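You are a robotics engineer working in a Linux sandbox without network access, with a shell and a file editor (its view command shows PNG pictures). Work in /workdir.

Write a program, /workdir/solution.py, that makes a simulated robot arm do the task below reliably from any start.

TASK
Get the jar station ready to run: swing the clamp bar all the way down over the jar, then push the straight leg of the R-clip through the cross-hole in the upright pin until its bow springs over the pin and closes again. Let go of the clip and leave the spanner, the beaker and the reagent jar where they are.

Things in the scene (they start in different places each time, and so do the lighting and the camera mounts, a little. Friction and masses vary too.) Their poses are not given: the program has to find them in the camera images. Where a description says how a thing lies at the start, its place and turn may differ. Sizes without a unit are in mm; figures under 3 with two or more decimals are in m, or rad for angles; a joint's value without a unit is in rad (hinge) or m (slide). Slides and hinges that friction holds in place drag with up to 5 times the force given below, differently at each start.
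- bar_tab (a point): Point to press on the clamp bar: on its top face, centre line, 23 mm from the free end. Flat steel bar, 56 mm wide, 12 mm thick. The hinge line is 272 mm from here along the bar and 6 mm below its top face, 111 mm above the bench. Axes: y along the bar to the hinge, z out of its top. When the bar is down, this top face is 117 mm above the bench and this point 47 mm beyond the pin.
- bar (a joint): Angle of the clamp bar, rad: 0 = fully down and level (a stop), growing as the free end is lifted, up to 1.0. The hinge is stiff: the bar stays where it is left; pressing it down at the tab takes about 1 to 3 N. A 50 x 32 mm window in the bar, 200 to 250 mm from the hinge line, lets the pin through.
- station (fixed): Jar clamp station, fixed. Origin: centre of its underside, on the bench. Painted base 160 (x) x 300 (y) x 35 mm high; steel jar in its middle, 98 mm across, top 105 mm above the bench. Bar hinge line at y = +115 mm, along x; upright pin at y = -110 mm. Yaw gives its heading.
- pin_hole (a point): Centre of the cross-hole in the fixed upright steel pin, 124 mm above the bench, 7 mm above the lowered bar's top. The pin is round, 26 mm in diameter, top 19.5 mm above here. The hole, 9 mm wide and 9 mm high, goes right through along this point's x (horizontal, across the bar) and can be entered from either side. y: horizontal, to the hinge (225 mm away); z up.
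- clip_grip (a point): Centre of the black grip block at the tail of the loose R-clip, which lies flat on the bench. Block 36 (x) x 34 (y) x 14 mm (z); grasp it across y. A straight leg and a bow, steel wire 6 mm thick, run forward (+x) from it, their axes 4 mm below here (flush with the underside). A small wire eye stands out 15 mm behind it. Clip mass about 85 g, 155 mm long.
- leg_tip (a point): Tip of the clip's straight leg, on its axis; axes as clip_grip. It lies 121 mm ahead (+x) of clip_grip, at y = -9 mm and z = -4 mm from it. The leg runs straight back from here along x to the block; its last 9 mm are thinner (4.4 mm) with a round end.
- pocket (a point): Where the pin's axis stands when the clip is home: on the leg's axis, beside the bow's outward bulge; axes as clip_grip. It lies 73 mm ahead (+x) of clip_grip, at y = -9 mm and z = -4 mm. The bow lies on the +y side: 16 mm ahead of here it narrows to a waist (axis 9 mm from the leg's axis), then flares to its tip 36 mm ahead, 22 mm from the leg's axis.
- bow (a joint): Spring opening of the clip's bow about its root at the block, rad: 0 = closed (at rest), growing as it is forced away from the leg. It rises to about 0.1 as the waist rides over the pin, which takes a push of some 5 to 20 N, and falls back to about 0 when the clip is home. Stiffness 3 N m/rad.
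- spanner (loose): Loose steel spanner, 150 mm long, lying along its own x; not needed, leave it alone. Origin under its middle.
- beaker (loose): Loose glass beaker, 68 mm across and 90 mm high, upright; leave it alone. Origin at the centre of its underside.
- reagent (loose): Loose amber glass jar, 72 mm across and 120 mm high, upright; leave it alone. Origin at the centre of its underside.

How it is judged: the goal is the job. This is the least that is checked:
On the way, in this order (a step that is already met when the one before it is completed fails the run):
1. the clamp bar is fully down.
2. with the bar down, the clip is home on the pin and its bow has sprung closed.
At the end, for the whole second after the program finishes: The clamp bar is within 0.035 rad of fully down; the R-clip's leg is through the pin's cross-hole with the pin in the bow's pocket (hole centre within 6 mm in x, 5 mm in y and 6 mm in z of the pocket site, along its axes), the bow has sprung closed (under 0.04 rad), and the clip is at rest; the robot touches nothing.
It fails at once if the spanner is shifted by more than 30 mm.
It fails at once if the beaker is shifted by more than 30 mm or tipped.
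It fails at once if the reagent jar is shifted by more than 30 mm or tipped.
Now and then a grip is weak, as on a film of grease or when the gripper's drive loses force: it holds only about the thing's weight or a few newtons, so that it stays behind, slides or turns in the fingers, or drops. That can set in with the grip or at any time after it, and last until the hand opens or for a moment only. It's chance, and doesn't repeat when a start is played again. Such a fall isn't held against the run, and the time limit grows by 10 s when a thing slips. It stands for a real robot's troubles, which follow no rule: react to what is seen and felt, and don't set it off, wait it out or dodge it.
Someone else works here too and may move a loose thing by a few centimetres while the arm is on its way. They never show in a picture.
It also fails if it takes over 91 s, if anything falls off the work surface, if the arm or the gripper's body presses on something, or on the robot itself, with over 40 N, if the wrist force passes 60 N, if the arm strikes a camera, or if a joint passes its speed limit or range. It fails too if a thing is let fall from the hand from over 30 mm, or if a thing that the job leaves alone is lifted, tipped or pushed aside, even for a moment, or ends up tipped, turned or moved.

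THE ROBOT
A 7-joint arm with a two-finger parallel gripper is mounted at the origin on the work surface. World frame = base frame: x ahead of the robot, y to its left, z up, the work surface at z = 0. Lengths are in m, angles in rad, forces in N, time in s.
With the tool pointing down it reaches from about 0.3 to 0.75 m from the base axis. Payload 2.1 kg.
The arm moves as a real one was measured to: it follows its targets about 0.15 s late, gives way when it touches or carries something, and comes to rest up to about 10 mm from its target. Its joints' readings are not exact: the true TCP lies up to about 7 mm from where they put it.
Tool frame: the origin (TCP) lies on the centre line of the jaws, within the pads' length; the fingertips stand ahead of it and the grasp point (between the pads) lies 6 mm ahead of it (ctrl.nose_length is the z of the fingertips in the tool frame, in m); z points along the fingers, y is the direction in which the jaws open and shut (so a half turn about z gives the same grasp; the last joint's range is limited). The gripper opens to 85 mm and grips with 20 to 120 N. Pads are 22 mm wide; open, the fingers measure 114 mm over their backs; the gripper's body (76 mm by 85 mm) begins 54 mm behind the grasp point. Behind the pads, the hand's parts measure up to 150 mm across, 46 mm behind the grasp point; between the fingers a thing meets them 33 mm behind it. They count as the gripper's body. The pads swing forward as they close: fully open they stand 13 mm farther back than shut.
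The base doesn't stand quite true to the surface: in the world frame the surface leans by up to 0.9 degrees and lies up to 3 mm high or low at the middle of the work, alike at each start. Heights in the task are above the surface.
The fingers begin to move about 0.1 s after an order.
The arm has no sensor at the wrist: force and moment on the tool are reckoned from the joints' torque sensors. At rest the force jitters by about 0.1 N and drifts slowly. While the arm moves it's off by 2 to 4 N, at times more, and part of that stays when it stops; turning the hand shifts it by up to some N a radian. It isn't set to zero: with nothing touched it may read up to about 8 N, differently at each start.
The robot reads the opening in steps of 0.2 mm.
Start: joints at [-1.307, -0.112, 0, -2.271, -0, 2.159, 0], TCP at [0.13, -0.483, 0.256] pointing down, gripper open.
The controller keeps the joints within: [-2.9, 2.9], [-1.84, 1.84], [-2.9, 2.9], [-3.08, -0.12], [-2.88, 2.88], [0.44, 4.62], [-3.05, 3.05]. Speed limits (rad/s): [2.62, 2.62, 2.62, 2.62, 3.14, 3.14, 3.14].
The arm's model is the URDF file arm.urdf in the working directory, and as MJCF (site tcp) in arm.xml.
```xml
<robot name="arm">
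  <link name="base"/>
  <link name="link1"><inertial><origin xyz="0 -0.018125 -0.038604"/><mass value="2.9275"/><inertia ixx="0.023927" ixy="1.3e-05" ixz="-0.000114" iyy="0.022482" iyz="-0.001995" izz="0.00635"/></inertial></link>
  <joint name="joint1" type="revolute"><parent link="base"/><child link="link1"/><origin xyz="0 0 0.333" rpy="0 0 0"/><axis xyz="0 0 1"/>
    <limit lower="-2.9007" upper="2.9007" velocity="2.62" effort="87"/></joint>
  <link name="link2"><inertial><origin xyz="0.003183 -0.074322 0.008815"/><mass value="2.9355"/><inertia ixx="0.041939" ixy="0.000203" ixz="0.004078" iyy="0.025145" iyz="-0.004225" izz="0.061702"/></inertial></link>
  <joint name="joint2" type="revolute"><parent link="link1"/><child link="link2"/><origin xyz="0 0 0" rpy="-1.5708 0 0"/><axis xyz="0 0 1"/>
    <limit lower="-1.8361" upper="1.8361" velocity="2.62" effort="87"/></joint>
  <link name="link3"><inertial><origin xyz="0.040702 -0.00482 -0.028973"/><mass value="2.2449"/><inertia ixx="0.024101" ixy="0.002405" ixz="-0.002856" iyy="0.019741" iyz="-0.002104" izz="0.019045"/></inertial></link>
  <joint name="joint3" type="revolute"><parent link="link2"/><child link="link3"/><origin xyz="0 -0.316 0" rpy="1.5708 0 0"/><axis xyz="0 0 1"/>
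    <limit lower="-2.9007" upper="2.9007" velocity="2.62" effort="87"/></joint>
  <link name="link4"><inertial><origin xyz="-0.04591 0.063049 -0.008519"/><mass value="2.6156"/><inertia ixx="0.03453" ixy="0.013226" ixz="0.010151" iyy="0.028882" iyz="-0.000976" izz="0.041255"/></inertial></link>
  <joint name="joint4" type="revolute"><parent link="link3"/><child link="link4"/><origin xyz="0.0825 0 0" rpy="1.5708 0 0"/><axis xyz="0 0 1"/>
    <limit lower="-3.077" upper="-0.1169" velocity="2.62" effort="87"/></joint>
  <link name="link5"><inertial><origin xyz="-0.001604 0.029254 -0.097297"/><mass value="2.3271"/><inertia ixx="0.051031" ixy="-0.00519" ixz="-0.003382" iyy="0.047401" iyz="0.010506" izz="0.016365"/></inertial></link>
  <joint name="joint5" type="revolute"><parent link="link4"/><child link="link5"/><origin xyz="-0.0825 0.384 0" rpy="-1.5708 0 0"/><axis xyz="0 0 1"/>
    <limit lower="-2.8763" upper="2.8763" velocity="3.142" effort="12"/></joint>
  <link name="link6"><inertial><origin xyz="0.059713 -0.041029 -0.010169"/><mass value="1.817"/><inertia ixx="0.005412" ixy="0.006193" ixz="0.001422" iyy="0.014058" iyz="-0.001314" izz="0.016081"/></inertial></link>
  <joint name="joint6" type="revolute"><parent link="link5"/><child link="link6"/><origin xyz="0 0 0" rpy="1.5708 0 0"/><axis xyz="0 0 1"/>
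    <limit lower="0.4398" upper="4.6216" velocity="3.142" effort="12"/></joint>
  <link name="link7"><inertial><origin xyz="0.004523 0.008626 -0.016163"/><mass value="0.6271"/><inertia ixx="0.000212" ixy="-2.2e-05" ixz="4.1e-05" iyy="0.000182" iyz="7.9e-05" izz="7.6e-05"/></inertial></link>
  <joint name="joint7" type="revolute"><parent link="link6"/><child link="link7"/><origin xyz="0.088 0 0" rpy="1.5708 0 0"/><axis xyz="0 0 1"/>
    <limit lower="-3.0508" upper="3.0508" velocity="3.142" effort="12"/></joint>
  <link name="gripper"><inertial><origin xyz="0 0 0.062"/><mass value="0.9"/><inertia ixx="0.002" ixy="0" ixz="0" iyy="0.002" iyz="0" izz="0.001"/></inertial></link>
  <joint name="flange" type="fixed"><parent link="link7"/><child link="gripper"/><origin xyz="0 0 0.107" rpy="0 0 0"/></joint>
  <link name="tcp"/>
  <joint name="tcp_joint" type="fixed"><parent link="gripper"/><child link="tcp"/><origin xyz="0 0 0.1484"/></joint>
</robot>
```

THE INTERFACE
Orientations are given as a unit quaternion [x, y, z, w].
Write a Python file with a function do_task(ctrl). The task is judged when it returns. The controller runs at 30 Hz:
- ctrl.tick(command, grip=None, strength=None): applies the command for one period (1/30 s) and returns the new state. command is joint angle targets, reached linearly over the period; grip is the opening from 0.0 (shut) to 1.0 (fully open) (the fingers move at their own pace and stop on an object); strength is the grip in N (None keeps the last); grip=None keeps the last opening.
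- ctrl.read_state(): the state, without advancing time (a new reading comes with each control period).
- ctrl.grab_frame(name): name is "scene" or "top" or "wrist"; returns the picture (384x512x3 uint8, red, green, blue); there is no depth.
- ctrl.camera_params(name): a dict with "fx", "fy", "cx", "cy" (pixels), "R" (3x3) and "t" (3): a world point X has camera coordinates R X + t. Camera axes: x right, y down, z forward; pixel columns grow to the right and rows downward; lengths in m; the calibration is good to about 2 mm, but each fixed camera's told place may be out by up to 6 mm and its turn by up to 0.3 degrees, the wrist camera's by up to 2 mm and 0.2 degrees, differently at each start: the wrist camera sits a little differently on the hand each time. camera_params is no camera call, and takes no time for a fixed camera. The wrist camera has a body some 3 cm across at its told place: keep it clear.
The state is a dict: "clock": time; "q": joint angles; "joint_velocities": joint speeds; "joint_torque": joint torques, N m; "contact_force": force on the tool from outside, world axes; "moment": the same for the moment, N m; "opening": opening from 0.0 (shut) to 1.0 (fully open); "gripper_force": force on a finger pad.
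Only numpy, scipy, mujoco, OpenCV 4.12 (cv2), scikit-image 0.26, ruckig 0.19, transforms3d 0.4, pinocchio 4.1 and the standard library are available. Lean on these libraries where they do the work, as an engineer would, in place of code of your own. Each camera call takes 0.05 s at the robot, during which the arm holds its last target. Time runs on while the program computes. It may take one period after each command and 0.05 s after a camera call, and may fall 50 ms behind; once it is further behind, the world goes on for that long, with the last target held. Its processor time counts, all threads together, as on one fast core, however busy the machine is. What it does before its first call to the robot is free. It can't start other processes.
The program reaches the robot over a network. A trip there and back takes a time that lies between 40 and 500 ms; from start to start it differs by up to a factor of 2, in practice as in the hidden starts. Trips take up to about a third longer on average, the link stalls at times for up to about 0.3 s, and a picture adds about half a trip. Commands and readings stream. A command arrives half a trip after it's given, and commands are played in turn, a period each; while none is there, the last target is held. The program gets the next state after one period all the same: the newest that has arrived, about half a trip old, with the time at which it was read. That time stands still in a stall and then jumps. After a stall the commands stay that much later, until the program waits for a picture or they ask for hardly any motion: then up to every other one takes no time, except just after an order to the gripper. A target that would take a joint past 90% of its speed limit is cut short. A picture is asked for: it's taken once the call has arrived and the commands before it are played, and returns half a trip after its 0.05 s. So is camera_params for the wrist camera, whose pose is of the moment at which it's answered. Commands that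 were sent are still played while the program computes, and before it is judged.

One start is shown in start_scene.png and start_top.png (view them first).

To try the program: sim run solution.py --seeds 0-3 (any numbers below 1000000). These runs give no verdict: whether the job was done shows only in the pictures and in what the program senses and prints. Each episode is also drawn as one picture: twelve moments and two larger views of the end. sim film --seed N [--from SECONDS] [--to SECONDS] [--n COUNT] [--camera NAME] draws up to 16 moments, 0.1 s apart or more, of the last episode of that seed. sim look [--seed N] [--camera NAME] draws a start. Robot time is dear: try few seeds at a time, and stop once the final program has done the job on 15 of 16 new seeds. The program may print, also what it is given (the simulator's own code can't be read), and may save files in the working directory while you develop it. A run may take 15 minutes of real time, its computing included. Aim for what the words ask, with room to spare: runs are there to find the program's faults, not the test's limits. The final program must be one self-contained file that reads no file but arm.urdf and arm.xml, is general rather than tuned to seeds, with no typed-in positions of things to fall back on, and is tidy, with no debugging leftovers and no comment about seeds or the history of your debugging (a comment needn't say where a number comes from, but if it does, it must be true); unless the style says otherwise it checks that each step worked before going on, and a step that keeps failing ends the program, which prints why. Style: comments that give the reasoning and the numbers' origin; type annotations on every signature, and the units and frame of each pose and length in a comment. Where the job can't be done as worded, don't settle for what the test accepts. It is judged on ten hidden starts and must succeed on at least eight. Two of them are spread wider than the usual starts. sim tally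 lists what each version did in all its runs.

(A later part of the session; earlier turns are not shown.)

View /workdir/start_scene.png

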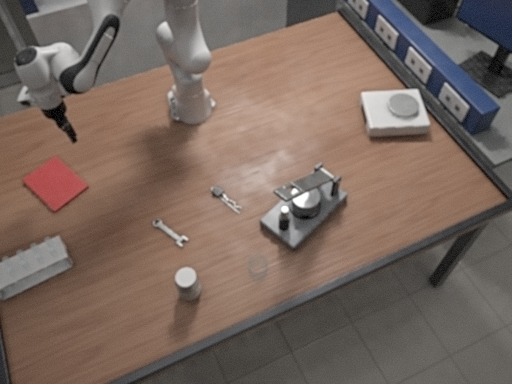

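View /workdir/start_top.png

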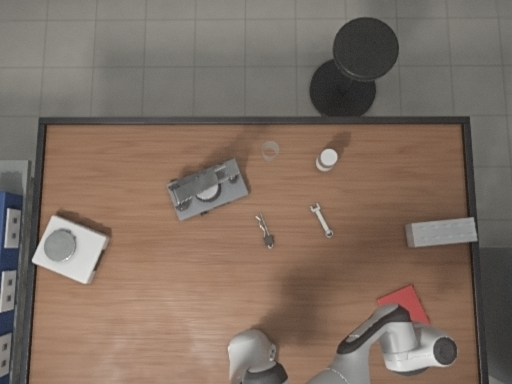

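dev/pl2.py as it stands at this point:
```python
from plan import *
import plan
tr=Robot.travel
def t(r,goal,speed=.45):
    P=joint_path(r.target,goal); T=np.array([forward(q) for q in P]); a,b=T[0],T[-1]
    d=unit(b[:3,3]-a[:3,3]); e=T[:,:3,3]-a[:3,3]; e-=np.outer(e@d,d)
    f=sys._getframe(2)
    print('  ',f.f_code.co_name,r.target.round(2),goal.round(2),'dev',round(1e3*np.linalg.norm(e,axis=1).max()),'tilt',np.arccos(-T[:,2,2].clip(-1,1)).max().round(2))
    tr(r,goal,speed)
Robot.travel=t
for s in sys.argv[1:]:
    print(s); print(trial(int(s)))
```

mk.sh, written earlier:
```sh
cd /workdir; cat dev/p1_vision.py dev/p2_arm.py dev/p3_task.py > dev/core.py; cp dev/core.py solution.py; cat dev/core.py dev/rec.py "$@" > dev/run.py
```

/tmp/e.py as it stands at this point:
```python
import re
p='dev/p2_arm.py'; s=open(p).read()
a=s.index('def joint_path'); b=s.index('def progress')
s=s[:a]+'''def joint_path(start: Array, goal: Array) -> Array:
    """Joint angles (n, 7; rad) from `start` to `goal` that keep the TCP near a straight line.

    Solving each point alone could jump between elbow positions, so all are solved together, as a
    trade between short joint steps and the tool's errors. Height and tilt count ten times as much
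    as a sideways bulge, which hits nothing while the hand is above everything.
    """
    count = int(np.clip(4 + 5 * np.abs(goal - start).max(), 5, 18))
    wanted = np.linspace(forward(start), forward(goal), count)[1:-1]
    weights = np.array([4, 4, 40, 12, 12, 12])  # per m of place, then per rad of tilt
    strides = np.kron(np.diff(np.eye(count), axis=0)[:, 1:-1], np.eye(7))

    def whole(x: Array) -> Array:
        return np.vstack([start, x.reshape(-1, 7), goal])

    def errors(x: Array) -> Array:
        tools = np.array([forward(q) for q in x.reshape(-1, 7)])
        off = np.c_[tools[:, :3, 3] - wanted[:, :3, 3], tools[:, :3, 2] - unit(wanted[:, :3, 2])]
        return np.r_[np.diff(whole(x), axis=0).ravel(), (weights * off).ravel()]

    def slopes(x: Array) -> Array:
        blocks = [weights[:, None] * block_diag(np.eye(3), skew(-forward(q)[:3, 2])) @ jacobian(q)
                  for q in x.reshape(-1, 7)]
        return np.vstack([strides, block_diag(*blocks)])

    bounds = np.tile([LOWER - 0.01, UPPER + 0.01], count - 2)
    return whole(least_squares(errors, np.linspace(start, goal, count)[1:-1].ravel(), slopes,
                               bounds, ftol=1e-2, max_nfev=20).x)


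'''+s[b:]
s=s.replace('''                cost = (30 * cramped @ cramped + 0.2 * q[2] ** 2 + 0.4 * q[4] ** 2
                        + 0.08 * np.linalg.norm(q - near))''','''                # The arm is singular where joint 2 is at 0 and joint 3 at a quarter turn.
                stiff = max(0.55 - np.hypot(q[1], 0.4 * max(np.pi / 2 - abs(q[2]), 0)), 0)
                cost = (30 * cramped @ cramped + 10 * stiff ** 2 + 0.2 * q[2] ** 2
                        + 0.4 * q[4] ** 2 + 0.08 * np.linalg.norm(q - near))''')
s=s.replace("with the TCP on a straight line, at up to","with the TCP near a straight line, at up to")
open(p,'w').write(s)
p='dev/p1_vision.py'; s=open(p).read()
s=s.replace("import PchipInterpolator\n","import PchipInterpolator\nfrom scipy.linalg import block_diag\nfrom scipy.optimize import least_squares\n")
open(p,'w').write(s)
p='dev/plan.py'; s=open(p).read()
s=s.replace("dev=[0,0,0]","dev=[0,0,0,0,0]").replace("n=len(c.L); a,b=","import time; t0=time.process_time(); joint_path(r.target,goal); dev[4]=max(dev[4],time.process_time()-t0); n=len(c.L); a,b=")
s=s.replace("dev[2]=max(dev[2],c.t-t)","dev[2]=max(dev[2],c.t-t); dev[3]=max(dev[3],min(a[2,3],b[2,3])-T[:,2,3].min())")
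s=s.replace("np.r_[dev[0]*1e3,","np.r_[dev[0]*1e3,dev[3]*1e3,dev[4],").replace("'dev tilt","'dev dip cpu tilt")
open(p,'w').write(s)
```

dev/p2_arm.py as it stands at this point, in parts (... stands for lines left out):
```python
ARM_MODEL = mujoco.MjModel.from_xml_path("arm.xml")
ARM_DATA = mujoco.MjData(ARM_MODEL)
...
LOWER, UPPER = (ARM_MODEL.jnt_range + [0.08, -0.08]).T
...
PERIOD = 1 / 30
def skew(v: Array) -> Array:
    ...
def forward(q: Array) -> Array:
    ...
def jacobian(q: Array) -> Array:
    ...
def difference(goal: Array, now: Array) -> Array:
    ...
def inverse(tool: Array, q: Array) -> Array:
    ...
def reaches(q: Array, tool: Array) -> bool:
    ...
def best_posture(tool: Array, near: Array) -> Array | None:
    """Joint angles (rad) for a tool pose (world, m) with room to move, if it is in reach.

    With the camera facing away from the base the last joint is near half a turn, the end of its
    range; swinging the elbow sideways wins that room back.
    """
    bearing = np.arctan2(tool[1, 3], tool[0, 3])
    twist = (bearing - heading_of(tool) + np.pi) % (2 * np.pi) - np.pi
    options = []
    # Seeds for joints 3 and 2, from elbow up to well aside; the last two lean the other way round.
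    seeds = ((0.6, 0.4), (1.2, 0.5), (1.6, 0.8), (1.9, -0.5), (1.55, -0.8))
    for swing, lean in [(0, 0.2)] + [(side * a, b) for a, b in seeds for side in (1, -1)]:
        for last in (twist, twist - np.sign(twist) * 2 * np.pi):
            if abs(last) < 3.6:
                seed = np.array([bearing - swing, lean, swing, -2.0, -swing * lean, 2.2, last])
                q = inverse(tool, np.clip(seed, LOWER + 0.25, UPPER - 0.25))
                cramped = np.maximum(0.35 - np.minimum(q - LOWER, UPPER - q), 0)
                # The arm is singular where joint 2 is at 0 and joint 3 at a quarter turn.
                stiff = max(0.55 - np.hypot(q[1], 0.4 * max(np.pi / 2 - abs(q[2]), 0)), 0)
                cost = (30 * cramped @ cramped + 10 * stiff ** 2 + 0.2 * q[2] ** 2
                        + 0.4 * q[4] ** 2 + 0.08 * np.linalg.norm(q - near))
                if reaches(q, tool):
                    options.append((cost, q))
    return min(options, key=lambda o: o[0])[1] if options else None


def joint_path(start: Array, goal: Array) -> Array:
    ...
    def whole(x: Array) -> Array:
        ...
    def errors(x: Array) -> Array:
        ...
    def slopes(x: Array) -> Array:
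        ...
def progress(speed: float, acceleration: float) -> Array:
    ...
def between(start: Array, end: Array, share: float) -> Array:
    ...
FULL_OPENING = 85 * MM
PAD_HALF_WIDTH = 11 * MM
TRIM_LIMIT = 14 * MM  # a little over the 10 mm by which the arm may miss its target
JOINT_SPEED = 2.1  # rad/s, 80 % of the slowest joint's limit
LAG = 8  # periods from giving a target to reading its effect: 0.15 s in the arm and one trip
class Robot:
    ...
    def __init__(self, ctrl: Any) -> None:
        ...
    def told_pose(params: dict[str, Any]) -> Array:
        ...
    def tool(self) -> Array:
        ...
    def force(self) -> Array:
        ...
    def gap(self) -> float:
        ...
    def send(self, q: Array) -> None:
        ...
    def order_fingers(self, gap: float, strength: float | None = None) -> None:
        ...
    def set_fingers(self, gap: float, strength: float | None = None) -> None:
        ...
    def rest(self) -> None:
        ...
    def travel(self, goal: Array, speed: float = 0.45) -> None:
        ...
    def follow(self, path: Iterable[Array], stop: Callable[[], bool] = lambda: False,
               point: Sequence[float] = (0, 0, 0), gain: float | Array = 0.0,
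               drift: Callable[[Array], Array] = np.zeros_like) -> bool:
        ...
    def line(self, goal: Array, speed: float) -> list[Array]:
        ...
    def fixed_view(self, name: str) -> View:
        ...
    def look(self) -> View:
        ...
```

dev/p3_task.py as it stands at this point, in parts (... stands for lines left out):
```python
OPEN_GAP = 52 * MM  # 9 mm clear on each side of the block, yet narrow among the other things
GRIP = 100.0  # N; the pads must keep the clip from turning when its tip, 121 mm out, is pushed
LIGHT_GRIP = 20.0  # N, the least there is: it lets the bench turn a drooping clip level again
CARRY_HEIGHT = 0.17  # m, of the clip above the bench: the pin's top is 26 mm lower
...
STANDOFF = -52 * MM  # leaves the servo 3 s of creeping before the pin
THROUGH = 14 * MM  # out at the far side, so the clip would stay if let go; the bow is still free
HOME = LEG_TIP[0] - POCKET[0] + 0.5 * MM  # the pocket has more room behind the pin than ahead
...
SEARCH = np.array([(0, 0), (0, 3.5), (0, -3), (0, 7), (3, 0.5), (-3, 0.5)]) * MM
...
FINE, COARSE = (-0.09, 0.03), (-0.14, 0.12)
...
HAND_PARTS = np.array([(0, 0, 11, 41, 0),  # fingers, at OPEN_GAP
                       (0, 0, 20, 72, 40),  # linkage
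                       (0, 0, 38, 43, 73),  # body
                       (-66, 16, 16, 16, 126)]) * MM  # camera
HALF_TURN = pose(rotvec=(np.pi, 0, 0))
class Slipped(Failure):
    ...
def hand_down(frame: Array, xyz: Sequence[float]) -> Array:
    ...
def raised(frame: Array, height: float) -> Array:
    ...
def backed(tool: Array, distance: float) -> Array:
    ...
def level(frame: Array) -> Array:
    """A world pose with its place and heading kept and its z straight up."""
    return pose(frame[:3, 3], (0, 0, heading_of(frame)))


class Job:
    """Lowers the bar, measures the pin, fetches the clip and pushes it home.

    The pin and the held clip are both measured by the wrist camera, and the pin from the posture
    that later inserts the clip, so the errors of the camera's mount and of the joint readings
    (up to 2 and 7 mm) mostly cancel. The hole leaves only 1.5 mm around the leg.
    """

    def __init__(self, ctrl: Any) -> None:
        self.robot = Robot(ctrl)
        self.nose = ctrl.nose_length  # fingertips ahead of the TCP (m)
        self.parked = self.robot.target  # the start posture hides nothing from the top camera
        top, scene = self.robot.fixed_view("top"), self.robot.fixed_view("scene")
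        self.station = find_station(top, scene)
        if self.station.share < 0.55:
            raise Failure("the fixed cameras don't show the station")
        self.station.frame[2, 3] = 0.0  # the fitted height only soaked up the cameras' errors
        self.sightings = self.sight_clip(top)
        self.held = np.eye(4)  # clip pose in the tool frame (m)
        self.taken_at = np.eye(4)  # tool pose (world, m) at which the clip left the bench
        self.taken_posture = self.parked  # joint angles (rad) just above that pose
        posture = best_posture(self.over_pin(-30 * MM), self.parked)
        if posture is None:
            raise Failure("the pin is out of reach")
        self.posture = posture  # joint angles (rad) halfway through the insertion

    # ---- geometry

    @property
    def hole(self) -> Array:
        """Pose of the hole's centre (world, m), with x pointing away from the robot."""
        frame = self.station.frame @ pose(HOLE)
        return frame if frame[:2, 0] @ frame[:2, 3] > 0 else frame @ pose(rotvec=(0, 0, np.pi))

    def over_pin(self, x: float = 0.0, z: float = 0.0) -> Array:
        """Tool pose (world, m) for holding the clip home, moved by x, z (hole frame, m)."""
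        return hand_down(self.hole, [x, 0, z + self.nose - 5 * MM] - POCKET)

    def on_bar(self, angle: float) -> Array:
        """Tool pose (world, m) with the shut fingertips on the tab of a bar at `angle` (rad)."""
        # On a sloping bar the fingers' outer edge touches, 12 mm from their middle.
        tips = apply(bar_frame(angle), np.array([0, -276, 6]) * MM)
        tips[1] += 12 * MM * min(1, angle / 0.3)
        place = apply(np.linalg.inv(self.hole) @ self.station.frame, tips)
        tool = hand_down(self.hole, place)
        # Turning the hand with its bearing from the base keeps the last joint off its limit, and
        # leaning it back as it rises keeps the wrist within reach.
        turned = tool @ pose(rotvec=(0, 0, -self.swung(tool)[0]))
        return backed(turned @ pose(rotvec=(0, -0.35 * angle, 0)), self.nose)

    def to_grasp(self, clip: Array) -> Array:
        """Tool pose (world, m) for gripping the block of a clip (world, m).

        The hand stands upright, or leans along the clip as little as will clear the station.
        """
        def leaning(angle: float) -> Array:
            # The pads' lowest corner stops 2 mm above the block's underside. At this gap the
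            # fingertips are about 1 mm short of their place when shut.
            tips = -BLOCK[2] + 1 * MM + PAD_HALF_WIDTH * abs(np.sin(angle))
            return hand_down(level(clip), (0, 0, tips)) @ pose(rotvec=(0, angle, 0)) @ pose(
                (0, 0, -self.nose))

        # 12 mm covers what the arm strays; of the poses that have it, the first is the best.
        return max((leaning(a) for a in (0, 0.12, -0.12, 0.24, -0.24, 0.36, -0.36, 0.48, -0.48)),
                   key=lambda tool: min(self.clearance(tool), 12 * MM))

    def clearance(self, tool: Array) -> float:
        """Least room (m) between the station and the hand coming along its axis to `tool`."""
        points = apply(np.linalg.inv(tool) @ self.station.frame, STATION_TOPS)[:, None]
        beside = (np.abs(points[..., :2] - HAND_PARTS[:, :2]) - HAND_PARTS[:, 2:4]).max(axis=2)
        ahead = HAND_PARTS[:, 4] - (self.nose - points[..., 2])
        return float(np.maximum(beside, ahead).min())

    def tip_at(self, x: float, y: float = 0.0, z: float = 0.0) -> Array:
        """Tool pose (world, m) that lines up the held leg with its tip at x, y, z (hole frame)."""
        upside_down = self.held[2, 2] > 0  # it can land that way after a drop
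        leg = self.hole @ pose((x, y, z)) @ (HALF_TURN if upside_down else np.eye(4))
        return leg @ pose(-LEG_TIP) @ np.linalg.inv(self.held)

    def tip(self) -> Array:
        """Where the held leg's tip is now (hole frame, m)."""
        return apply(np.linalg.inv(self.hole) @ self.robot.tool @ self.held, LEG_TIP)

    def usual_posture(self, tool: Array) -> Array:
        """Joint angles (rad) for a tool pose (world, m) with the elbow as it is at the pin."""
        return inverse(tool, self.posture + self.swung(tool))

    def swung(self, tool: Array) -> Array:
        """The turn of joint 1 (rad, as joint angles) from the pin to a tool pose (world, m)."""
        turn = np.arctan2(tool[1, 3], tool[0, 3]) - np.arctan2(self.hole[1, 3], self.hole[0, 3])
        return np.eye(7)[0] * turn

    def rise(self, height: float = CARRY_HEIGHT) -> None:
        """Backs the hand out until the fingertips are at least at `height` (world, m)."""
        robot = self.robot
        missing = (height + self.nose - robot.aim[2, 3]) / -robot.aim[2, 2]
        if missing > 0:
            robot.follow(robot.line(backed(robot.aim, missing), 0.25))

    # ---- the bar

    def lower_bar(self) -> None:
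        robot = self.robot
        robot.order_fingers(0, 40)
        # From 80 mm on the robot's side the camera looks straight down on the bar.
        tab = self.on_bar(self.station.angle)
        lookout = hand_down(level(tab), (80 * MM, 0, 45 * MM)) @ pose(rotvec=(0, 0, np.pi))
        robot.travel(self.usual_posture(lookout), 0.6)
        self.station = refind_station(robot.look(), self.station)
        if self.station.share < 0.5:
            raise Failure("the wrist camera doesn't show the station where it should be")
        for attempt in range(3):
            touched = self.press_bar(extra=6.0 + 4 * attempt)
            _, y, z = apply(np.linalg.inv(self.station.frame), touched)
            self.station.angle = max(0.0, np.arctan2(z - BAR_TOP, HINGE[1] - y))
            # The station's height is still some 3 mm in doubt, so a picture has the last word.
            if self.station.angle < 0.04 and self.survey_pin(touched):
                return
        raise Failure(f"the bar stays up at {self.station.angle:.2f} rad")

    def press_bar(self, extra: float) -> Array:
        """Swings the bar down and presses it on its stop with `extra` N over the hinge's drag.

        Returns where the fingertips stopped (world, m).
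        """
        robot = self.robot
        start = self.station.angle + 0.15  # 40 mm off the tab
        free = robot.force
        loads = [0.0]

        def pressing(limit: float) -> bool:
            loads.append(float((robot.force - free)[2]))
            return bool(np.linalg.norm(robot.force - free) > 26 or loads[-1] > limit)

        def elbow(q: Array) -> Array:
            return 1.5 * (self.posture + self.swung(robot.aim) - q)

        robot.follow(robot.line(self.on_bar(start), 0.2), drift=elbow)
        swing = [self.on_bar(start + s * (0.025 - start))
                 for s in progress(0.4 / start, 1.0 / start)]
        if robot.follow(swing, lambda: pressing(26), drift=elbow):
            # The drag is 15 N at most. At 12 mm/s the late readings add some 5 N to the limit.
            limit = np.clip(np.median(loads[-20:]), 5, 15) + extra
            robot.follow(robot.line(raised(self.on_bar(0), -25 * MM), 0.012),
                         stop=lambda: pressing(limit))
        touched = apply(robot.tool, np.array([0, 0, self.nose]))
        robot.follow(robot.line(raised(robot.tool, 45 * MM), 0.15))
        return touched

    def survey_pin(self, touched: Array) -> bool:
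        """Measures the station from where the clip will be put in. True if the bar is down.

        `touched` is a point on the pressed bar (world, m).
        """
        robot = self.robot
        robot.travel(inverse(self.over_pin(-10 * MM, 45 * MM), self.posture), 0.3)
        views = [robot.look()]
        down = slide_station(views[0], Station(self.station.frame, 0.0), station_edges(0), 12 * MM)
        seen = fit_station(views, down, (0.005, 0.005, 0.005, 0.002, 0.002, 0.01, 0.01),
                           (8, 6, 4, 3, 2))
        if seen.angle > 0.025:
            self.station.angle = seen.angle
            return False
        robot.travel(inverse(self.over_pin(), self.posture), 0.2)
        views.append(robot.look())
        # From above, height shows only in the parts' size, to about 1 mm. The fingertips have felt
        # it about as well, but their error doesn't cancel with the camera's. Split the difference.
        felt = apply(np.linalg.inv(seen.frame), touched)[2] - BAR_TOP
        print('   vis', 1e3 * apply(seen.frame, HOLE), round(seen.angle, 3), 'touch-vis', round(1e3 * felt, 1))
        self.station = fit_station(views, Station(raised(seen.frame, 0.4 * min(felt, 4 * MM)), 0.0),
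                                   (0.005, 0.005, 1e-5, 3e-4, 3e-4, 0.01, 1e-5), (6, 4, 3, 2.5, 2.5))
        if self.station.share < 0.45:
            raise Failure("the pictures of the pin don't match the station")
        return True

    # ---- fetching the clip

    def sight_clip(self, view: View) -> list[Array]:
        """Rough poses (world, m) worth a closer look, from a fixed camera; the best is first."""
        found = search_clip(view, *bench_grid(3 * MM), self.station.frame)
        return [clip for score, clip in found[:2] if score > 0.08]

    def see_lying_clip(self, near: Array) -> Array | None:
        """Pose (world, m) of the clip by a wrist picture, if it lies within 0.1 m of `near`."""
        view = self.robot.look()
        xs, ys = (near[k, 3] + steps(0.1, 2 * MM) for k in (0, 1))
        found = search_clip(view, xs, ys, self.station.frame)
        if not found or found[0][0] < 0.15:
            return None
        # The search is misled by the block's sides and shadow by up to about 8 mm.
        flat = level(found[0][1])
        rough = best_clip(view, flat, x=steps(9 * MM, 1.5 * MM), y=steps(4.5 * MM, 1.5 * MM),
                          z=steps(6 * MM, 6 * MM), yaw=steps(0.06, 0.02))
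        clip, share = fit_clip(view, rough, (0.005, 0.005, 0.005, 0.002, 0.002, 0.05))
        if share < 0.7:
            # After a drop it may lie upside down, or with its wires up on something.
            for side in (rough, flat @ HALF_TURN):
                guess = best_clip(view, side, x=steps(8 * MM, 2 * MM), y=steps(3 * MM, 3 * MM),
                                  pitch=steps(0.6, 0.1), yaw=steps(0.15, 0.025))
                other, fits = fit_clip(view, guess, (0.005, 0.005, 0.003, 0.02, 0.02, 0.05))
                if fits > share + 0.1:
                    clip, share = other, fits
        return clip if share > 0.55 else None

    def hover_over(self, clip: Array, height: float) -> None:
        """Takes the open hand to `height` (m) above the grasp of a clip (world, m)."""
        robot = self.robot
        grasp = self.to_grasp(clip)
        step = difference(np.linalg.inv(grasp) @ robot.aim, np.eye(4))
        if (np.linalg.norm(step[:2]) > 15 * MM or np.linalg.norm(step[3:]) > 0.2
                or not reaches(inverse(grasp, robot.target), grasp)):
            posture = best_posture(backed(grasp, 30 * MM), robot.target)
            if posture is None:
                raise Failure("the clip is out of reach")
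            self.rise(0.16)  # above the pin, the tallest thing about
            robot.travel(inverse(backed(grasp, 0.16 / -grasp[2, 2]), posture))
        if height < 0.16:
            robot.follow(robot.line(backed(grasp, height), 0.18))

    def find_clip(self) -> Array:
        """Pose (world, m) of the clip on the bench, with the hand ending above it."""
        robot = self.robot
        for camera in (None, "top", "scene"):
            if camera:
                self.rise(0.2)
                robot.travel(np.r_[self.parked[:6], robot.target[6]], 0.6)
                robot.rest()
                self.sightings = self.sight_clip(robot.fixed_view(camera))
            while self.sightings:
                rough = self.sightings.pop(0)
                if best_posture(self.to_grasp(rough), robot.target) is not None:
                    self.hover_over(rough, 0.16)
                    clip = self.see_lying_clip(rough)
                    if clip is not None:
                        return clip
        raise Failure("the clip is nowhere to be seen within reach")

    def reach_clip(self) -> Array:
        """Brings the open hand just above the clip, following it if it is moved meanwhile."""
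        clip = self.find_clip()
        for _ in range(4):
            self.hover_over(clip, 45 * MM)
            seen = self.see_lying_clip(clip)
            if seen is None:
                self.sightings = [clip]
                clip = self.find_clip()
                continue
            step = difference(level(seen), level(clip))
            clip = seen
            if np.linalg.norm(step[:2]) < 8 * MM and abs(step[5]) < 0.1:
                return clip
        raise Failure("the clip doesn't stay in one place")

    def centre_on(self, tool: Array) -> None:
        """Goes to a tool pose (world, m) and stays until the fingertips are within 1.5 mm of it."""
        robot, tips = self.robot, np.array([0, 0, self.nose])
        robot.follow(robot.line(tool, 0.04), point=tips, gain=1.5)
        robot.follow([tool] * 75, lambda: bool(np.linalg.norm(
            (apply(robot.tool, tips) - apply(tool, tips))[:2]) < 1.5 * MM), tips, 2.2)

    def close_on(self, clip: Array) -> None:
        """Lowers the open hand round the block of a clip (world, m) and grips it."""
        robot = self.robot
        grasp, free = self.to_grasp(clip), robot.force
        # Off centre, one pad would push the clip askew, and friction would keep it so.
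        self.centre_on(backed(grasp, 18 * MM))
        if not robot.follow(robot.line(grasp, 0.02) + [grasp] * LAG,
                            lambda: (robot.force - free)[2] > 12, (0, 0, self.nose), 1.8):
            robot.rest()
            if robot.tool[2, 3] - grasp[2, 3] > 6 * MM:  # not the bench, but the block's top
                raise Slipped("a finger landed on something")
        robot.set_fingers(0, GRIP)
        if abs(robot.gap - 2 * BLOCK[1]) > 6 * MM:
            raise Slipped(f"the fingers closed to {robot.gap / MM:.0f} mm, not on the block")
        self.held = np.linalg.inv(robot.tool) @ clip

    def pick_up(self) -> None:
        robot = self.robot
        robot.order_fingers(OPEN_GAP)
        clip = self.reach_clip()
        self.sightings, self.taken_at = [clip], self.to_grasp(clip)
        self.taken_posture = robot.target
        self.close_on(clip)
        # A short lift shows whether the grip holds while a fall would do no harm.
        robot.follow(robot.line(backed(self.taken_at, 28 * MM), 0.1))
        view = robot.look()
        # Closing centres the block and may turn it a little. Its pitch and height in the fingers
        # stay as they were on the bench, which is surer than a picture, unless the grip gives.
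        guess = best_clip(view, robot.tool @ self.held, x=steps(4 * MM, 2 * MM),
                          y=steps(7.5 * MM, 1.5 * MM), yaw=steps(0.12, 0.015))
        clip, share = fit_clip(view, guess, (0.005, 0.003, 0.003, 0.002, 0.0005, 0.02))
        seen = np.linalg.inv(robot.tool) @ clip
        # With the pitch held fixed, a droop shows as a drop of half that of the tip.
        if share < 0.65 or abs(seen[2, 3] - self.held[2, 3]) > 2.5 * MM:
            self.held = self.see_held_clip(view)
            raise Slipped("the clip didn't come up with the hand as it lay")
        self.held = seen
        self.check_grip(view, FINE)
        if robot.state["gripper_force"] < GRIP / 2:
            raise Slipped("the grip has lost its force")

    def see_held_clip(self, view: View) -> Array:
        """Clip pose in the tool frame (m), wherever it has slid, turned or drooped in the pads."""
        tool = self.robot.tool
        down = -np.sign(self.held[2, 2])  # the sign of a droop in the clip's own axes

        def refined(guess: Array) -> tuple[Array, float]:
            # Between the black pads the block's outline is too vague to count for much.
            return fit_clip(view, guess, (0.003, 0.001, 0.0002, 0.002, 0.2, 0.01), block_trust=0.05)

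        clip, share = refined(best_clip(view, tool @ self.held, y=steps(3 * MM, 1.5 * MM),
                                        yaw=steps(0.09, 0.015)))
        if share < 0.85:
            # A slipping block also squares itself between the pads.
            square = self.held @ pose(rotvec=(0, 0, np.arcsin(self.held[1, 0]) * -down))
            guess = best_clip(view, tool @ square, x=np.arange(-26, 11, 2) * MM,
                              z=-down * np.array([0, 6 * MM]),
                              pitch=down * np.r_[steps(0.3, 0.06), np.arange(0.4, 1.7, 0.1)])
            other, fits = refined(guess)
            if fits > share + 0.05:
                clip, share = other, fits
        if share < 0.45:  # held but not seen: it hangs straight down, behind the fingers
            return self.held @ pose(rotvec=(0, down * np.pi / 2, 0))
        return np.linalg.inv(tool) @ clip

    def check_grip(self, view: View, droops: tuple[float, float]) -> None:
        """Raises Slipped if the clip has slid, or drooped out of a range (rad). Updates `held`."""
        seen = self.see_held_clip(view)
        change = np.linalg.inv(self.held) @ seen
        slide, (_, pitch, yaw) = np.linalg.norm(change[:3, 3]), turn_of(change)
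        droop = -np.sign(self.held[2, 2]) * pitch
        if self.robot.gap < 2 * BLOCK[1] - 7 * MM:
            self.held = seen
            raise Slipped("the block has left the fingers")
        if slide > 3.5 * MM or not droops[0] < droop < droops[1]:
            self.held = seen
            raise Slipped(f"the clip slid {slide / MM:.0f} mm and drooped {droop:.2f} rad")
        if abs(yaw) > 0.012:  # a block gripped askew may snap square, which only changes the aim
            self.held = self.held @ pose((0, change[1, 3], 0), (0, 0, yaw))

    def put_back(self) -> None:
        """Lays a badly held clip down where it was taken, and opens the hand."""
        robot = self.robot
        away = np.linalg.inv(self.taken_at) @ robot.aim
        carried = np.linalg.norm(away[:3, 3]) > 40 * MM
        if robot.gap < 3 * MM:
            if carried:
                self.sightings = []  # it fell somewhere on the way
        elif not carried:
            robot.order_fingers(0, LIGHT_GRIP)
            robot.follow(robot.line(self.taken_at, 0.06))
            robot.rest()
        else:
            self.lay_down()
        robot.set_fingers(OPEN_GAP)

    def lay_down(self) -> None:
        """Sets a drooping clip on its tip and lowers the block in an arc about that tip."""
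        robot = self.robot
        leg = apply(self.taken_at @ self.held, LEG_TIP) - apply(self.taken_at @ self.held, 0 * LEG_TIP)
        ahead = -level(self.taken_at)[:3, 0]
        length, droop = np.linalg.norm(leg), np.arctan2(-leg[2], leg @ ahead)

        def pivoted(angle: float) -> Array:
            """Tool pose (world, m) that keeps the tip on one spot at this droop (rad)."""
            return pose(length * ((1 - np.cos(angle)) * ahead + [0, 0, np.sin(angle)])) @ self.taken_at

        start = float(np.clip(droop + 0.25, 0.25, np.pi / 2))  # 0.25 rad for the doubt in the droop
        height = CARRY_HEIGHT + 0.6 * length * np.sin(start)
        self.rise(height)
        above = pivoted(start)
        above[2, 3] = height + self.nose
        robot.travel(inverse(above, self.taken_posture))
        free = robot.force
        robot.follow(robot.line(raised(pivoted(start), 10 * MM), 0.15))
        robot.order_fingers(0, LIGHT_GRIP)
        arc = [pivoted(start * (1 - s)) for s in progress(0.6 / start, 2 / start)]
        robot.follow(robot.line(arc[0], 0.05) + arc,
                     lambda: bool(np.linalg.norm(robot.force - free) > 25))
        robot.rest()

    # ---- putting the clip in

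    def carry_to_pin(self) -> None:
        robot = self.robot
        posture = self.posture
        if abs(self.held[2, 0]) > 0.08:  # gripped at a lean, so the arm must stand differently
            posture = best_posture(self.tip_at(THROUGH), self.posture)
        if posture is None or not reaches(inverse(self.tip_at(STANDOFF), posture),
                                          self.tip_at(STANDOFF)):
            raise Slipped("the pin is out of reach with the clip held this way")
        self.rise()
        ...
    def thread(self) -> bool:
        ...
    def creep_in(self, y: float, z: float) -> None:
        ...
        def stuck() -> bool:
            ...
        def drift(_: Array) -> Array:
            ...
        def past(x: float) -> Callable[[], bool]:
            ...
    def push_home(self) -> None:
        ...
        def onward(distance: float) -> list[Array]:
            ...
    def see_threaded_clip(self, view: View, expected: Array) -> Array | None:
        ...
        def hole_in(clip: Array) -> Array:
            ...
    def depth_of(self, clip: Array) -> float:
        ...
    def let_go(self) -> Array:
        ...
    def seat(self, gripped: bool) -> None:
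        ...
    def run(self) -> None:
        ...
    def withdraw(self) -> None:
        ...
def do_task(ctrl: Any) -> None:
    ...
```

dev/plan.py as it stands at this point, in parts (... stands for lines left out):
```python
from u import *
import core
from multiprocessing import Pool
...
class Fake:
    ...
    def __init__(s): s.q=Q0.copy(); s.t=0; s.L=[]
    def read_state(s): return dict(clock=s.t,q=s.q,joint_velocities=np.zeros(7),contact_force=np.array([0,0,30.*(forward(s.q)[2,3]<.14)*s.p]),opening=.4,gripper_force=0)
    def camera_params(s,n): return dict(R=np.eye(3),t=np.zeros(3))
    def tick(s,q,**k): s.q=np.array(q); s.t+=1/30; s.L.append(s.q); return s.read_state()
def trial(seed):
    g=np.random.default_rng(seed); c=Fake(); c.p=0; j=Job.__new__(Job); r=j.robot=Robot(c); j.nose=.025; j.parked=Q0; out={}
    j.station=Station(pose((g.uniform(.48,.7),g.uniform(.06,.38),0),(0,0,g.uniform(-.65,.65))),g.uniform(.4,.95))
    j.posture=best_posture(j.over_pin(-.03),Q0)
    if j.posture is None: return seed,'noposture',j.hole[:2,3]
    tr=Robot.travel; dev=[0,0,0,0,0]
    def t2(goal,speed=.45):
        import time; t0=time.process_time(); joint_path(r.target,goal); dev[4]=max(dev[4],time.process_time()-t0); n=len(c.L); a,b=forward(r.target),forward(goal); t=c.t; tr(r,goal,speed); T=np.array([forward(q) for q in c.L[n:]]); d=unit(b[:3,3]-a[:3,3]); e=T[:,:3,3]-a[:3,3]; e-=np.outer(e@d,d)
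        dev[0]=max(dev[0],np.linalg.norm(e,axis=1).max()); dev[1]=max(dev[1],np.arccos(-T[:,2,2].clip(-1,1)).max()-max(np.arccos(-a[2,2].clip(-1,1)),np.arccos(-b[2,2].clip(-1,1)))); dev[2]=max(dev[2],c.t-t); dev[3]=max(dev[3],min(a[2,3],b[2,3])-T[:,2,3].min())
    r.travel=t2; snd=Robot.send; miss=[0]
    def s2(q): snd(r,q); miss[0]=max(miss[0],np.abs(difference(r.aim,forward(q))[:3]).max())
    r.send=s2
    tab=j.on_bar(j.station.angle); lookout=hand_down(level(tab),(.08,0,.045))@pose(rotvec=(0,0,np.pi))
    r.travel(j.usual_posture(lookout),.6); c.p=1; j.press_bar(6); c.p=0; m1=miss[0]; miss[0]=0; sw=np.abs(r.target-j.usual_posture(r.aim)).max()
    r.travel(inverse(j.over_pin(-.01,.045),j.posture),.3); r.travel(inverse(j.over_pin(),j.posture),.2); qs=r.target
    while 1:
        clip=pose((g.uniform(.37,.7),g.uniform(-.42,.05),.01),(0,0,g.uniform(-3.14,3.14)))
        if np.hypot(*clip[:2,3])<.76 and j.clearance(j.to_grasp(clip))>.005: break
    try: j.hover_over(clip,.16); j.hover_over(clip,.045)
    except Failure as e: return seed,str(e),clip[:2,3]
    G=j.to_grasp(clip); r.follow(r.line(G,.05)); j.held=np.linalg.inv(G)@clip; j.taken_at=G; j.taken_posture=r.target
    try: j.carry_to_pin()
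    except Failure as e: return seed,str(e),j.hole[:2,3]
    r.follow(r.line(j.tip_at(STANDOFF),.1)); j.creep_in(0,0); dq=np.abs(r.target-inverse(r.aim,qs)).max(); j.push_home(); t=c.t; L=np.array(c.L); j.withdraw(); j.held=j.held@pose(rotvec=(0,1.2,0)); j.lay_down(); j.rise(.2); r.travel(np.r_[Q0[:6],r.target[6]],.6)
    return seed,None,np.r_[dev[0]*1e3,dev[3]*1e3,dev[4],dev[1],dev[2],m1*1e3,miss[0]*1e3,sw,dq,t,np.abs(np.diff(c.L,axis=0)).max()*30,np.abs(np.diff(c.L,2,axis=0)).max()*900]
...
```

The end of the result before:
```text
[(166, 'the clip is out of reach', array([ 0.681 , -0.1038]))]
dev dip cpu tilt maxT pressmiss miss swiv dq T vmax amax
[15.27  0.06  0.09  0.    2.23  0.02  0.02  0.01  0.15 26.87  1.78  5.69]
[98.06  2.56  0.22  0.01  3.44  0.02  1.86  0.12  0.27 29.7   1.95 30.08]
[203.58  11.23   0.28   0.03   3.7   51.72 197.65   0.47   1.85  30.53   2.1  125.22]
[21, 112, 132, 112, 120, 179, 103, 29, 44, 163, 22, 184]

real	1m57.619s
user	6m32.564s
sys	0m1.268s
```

```bash
cd /workdir && export OMP_NUM_THREADS=1; python dev/pl2.py 21 112 44 184 179
```

```text
21
   trial [-1.31 -0.11  0.   -2.27  0.    2.16  0.  ] [ 1.26  0.47 -1.26 -1.75  0.46  1.87  2.77] dev 20 tilt 0.0
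   trial [ 0.85  0.82 -0.98 -1.49  0.71  1.93  2.71] [ 1.22  0.59 -1.14 -1.89  0.62  2.08  2.69] dev 0 tilt 0.01
   trial [ 1.22  0.59 -1.14 -1.89  0.62  2.08  2.69] [ 1.14  0.67 -1.05 -1.88  0.69  2.13  2.66] dev 0 tilt 0.0
   hover_over [ 1.17  0.62 -1.1  -1.86  0.64  2.07  2.69] [ 2.25  0.35 -1.96 -2.66 -0.05  2.86 -2.29] dev 1 tilt 0.48
   carry_to_pin [ 2.29  0.35 -2.   -2.66 -0.07  2.85 -2.28] [ 0.31 -0.14 -0.1  -2.7   0.12  3.04  2.97] dev 49 tilt 0.48
   lay_down [ 0.18 -0.48  0.03 -2.79  0.12  2.79  2.97] [ 0.85  0.22 -0.85 -2.08 -0.15  2.64 -2.49] dev 1 tilt 0.48
   trial [ 2.44  0.47 -2.11 -2.67  0.13  2.75 -2.42] [-1.31 -0.11  0.   -2.27  0.    2.16 -2.42] dev 204 tilt 0.48
(21, None, array([203.5762,   2.532 ,   0.1941,   0.0015,   3.6333,   0.0199,   0.0169,   0.01  ,   0.5302,  29.6   ,   2.0687,  56.5215]))
112
   trial [-1.31 -0.11  0.   -2.27  0.    2.16  0.  ] [-1.24  0.71  1.85 -2.13 -0.71  1.82 -2.61] dev 92 tilt 0.0
   trial [-0.88  0.85  1.41 -1.95 -0.93  1.94 -2.56] [-1.08  0.78  1.62 -2.25 -0.89  2.   -2.5 ] dev 0 tilt 0.01
   trial [-1.08  0.78  1.62 -2.25 -0.89  2.   -2.5 ] [-0.98  0.8   1.48 -2.24 -0.96  2.08 -2.47] dev 0 tilt 0.0
   hover_over [-1.03  0.78  1.57 -2.22 -0.9   2.01 -2.5 ] [-0.44 -0.19 -0.   -2.55 -0.    2.36  0.65] dev 47 tilt 0.0
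   carry_to_pin [-0.44 -0.2  -0.   -2.55 -0.    2.34  0.65] [-1.43  0.8   1.89 -2.54 -0.87  2.03 -2.47] dev 117 tilt 0.0
   lay_down [-1.42  0.95  2.04 -2.43 -0.84  1.78 -2.44] [-0.33 -0.59  0.07 -2.68  0.05  2.09  0.8 ] dev 148 tilt 0.0
   trial [-0.43 -0.26 -0.01 -2.51 -0.    2.26  0.65] [-1.31 -0.11  0.   -2.27  0.    2.16  0.65] dev 8 tilt 0.0
(112, None, array([148.538 ,  11.2349,   0.3486,   0.0291,   2.6333,   0.02  ,   0.0199,   0.036 ,   0.0948,  27.1   ,   1.858 ,  15.0956]))
44
   trial [-1.31 -0.11  0.   -2.27  0.    2.16  0.  ] [ 0.97 -0.51 -0.58 -2.18 -0.27  1.73 -2.66] dev 8 tilt 0.0
   trial [ 0.39 -0.05 -0.42 -2.4  -0.03  2.36 -2.93] [ 0.81 -0.34 -0.69 -2.61 -0.29  2.32 -2.67] dev 1 tilt 0.01
   trial [ 0.81 -0.34 -0.69 -2.61 -0.29  2.32 -2.67] [ 0.86 -0.19 -0.76 -2.62 -0.21  2.47 -2.74] dev 1 tilt 0.0
   hover_over [ 0.83 -0.29 -0.72 -2.59 -0.27  2.35 -2.7 ] [-0.33 -0.36 -0.14 -2.75  0.62  2.34 -1.93] dev 5 tilt 0.48
   carry_to_pin [-0.33 -0.37 -0.15 -2.75  0.6   2.33 -1.93] [ 1.38 -0.45 -1.23 -2.45 -0.25  1.81 -2.62] dev 4 tilt 0.48
   lay_down [ 1.52 -0.48 -1.31 -2.19 -0.25  1.59 -2.61] [-0.34 -0.51 -0.23 -2.66  0.44  2.12 -1.8 ] dev 3 tilt 0.48
   trial [-0.29 -0.44 -0.24 -2.72  0.49  2.24 -1.86] [-1.31 -0.11  0.   -2.27  0.    2.16 -1.86] dev 5 tilt 0.48
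(44, None, array([ 7.8493,  0.0887,  0.0787,  0.0012,  2.0667,  0.0199,  0.0178,  0.4186,  1.8527, 26.4   ,  1.7786,  9.533 ]))
184
   trial [-1.31 -0.11  0.   -2.27  0.    2.16  0.  ] [-1.02 -0.74  1.01 -2.1   0.61  1.64  2.37] dev 8 tilt 0.0
   trial [-1.68 -0.81  1.69 -2.05  0.91  1.98  2.33] [-1.25 -0.76  1.42 -2.37  0.87  2.03  2.28] dev 0 tilt 0.01
   trial [-1.25 -0.76  1.42 -2.37  0.87  2.03  2.28] [-1.36 -0.75  1.58 -2.36  0.93  2.12  2.26] dev 0 tilt 0.0
   hover_over [-1.29 -0.76  1.47 -2.34  0.87  2.05  2.29] [-0.9   0.66  0.59 -1.48 -0.39  2.02 -2.7 ] dev 20 tilt 0.0
   carry_to_pin [-0.91  0.65  0.59 -1.47 -0.38  2.01 -2.71] [-0.95 -0.82  1.15 -2.64  0.85  2.04  2.21] dev 1 tilt 0.0
   lay_down [-0.99 -0.97  1.01 -2.53  0.8   1.78  2.18] [-0.48  1.13  0.   -0.6  -0.    1.36 -2.94] dev 12 tilt 0.36
   trial [-0.44  0.54 -0.01 -1.45  0.01  1.99 -2.92] [-1.31 -0.11  0.   -2.27  0.    2.16 -2.92] dev 13 tilt 0.0
(184, None, array([ 19.9522,   0.    ,   0.1489,   0.002 ,   3.4667,   0.02  , 162.1532,   0.0609,   0.0888,  29.5667,   2.0961, 125.2244]))
179
   trial [-1.31 -0.11  0.   -2.27  0.    2.16  0.  ] [ 0.71  0.6  -0.59 -1.23  0.32  1.74  2.7 ] dev 11 tilt 0.0
   trial [ 0.29  1.15  0.   -0.6  -0.    1.63  2.89] [ 0.76  0.65 -0.56 -1.46  0.36  2.01  2.68] dev 9 tilt 0.13
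   trial [ 0.76  0.65 -0.56 -1.46  0.36  2.01  2.68] [ 0.74  0.74 -0.53 -1.44  0.4   2.07  2.67] dev 0 tilt 0.0
   hover_over [ 0.74  0.7  -0.55 -1.41  0.38  2.    2.68] [-0.52  0.58 -0.   -1.49 -0.    2.06 -2.54] dev 5 tilt 0.0
   carry_to_pin [-0.52  0.57 -0.   -1.48 -0.    2.05 -2.54] [ 0.88  0.38 -0.64 -1.88  0.28  2.18  2.65] dev 3 tilt 0.0
   lay_down [ 1.06  0.34 -0.86 -1.79  0.28  2.    2.65] [-0.6   0.98  0.   -0.6  -0.    1.52 -2.62] dev 17 tilt 0.06
   trial [-0.53  0.55  0.01 -1.44 -0.01  1.99 -2.54] [-1.31 -0.11  0.   -2.27  0.    2.16 -2.54] dev 11 tilt 0.0
(179, None, array([17.2159,  0.    ,  0.1376,  0.002 ,  3.5333, 51.7171,  0.0198,  0.0032,  0.1375, 28.4333,  1.8728, 37.4919]))
```

```bash
cd /workdir && ls | head -50; ls dev; ls data | head -80; cat dev/u.py; sim tally | tail -30
```

```text
arm.urdf
arm.xml
data
dev
looks
m.png
m2.png
pics
solution.py
start_scene.png
start_top.png
armsim.py
core.py
e0.py
e1.py
e2.py
e3.py
fit.py
fit2.py
fit3.py
fit4.py
g.py
lib.py
mk.sh
p1_vision.py
p2_arm.py
p3_task.py
pl2.py
pl3.py
plan.py
rec.py
run.py
servo.py
show.py
show2.py
slip.py
t1.py
t10.py
t11.py
t12.py
t2.py
t3.py
t4.py
t5.py
t6.py
t7.py
t7b.py
t8.py
t9.py
trace.py
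u.py
wig.py
e2.pkl
e3.pkl
old3.pkl
r156055.pkl
r230515.pkl
r248321.pkl
r3481.pkl
r39049.pkl
r41078.pkl
r67311.pkl
r97635.pkl
rold0.pkl
rold0b.pkl
rold1.pkl
rold3.pkl
s0.pkl
s1.pkl
s10.pkl
s11.pkl
s12.pkl
s13.pkl
s14.pkl
s15.pkl
s2.pkl
s3.pkl
s4.pkl
s5.pkl
s6.pkl
s7.pkl
s8.pkl
s9.pkl
import sys,time,pickle,glob; sys.path.insert(0,'dev')
from core import *
np.set_printoptions(precision=4,suppress=True,linewidth=200)
def load(k):
    R=pickle.load(open(f'data/r{k}.pkl','rb')); out=[]
    for tag,im,cp,cam,us,tool,s in R['views']:
        v=View(im,cp,cam); v.usable=us.astype('f'); v.tool=tool; v.tag=tag; v.state=s; out.append(v)
    return out,R['log']
def draw(v,Ps,z=3,ms=()):
    im=cv2.resize(v.rgb.astype('u1')[...,::-1],None,fx=z,fy=z,interpolation=cv2.INTER_CUBIC)
    pt=lambda u:tuple(np.round((u+.5)*z-.5).astype(int).tolist())
    for m in ms:
        for u,w in zip(m.pixel,m.clarity): cv2.circle(im,pt(u),2,(0,0,int(255*w)),-1)
    for P in Ps:
        for u in v.project(P): cv2.circle(im,pt(u),1,(0,255,0),-1)
    return im
version 1, dev/e0.py: 1 runs, on seeds 0; peak wrist force 0 N, highest fall 0 mm, largest shift of a thing to be left alone 0 mm
version 2, dev/e1.py: 16 runs, on seeds 0-15; peak wrist force 0 N, highest fall 0 mm, largest shift of a thing to be left alone 0 mm
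version 3, dev/e2.py: 1 runs, on seeds 3; peak wrist force 5 N, highest fall 0 mm, largest shift of a thing to be left alone 0 mm
version 4, dev/e3.py: 1 runs, on seeds 12; peak wrist force 48 N, highest fall 0 mm, largest shift of a thing to be left alone 0 mm
version 5, dev/run.py: 1 runs, on seeds 3; peak wrist force 22 N, highest fall 1 mm, largest shift of a thing to be left alone 0 mm
version 6, dev/run.py: 2 runs, on seeds 0-1; peak wrist force 11 N, highest fall 0 mm, largest shift of a thing to be left alone 0 mm
version 7, dev/run.py: 1 runs, on seeds 0; peak wrist force 16 N, highest fall 0 mm, largest shift of a thing to be left alone 0 mm
version 8, dev/run.py: 2 runs, on seeds 0-1; peak wrist force 22 N, highest fall 2 mm, largest shift of a thing to be left alone 0 mm
version 9, dev/run.py: 4 runs, on seeds 4-7; peak wrist force 24 N, highest fall 5 mm, largest shift of a thing to be left alone 0 mm
version 10, dev/run.py: 2 runs, on seeds 108,142; peak wrist force 23 N, highest fall 2 mm, largest shift of a thing to be left alone 0 mm
The program as it stands hasn't run.
```

```bash
cd /workdir && ls looks | wc -l; ls looks | head -8; ls pics | head; python - <<'E'
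import cv2,glob,numpy as np
f=sorted(glob.glob('looks/*top*'))[:30]
print(len(f),cv2.imread(f[0]).shape if f else None)
if f:
    ims=[cv2.resize(cv2.imread(x),(384,288),interpolation=cv2.INTER_AREA) for x in f]
    cv2.imwrite('m.png',np.vstack([np.hstack(ims[i:i+5]) for i in range(0,len(ims)//5*5,5)]))
E
```

View /workdir/m.png

```text
80
100.png
101.png
102.png
103.png
104.png
105.png
106.png
107.png
film_18_3.png
film_19_12.png
film_20_3.png
film_22_0.png
film_22_1.png
film_23_0.png
film_25_0.png
film_25_1.png
film_29_4.png
film_29_5.png
0 None
```

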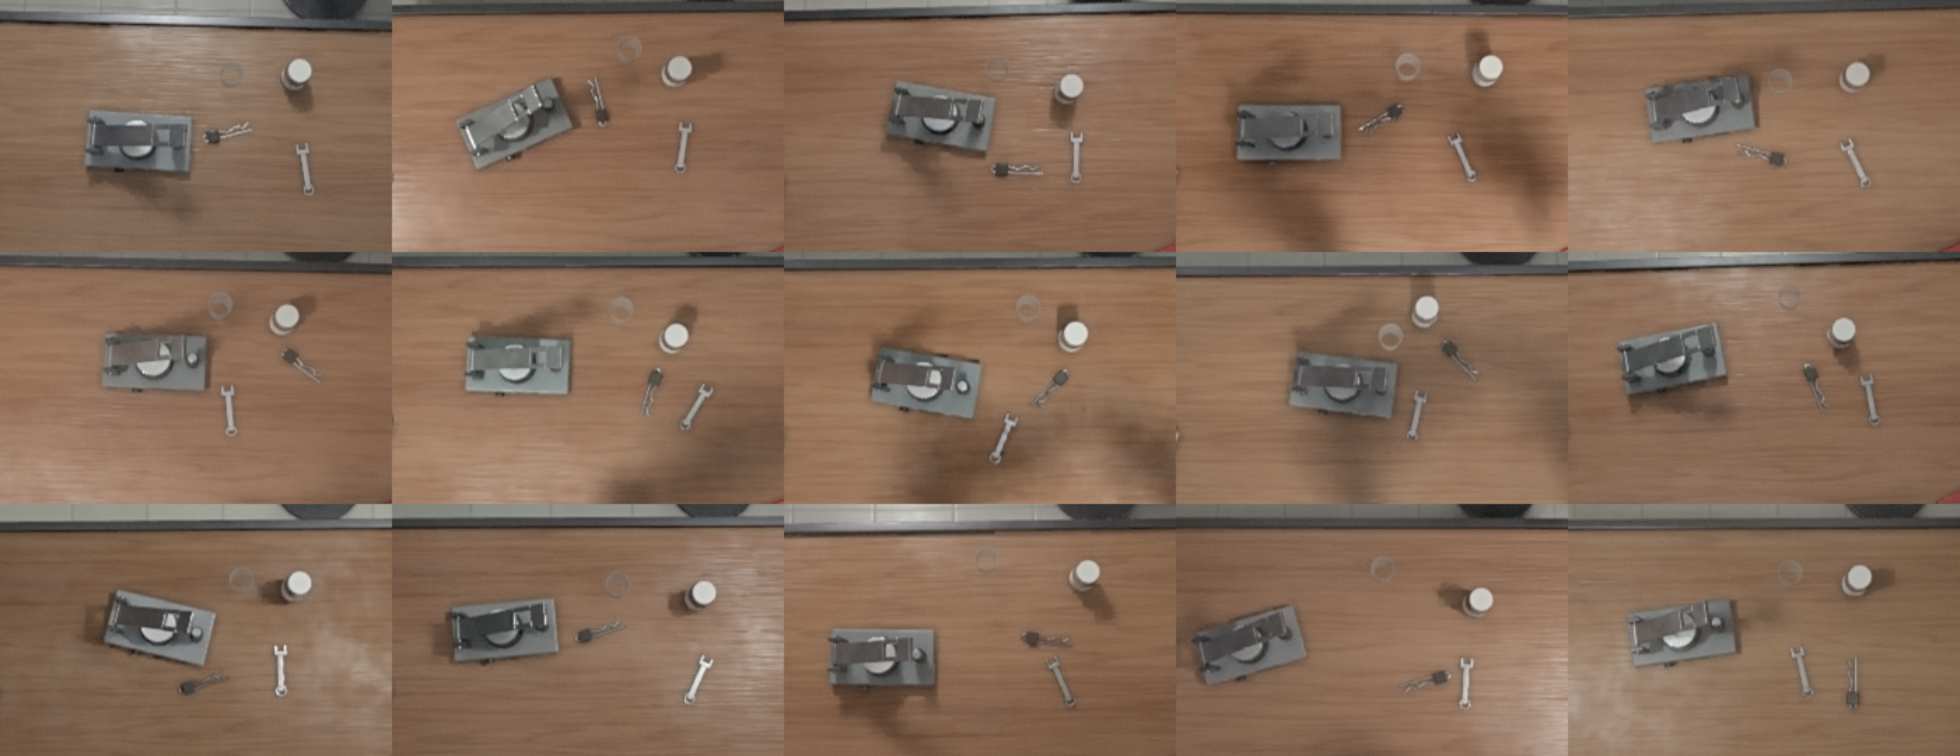

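```bash
cd /workdir && cat > /tmp/e.py <<'E'
p='dev/p2_arm.py'; s=open(p).read()
s=s.replace("stiff = max(0.55 -","stiff = max(0.45 -")
s=s.replace("((0.6, 0.4), (1.2, 0.5), (1.6, 0.8), (1.9, -0.5), (1.55, -0.8))","((0.6, 0.4), (1.0, 0.5), (1.3, 0.8), (0.6, -0.4), (1.1, -0.7))")
s=s.replace("""                if reaches(q, tool):
""","""                # Past that quarter turn the way back to an upright elbow is a long one.
                if reaches(q, tool) and abs(q[2]) < 1.6:
""")
open(p,'w').write(s)
p='dev/p3_task.py'; s=open(p).read()
a=s.index('    def lay_down'); b=s.index('    # ---- putting the clip in')
s=s[:a]+'''    def lay_down(self) -> None:
        """Sets a drooping clip on its tip and lowers the block in an arc about that tip."""
        robot, end = self.robot, self.taken_at
        leg = (end @ self.held)[:3, :3] @ LEG_TIP  # from block to tip, as it will hang (world, m)
        ahead = -level(end)[:3, 0]
        length, droop = np.linalg.norm(leg), np.arctan2(-leg[2], leg @ ahead)
        start = float(np.clip(droop + 0.25, 0.25, np.pi / 2))  # 0.25 rad for the doubt in the droop

        def pivoted(angle: float) -> Array:
            """Tool pose (world, m) that keeps the tip on one spot at this droop (rad)."""
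            return pose(length * ((1 - np.cos(angle)) * ahead + [0, 0, np.sin(angle)])) @ end

        height = CARRY_HEIGHT + 0.6 * length * np.sin(start)
        for _ in range(12):  # a far clip that points away is set down a little nearer
            above = raised(pivoted(start), height + self.nose - pivoted(start)[2, 3])
            posture = inverse(above, self.taken_posture)
            if reaches(posture, above):
                break
            end = pose(-15 * MM * unit(end[:3, 3] * [1, 1, 0])) @ end
        self.sightings = [end @ np.linalg.inv(self.taken_at) @ clip for clip in self.sightings]
        self.rise(height)
        robot.travel(posture)
        free = robot.force
        robot.follow(robot.line(raised(pivoted(start), 10 * MM), 0.15))
        robot.order_fingers(0, LIGHT_GRIP)
        arc = [pivoted(start * (1 - s)) for s in progress(0.6 / start, 2 / start)]
        robot.follow(robot.line(arc[0], 0.05) + arc,
                     lambda: bool(np.linalg.norm(robot.force - free) > 25))
        robot.rest()

'''+s[b:]
open(p,'w').write(s)
p='dev/plan.py'; s=open(p).read()
s=s.replace("j.taken_at=G;","j.taken_at=G; j.sightings=[clip];").replace("g.uniform(.48,.7)","g.uniform(.45,.7)")
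open(p,'w').write(s)
E
python /tmp/e.py; sh dev/mk.sh; export OMP_NUM_THREADS=1; time python dev/plan.py 200
```

```text
[(44, 'the pin is out of reach with the clip held this way', array([0.4672, 0.0334])), (68, 'the pin is out of reach with the clip held this way', array([0.5957, 0.2243])), (97, 'the pin is out of reach with the clip held this way', array([0.6214, 0.0884])), (113, 'the pin is out of reach with the clip held this way', array([0.4186, 0.0098])), (127, 'the pin is out of reach with the clip held this way', array([0.4372, 0.0208])), (166, 'the clip is out of reach', array([ 0.681 , -0.1038]))]
dev dip cpu tilt maxT pressmiss miss swiv dq T vmax amax
[14.36  0.05  0.1   0.    2.27  0.02  0.02  0.01  0.15 26.92  1.78  5.7 ]
[99.69  1.12  0.24  0.01  3.42  0.02  0.02  0.2   0.45 30.05  1.98 36.35]
[183.31  14.11   0.34   0.04   3.83  65.84 305.64   3.11   2.65  32.43   2.1  100.52]
[121, 92, 91, 92, 107, 148, 129, 162, 48, 163, 121, 162]

real	1m52.393s
user	6m33.908s
sys	0m1.399s
```

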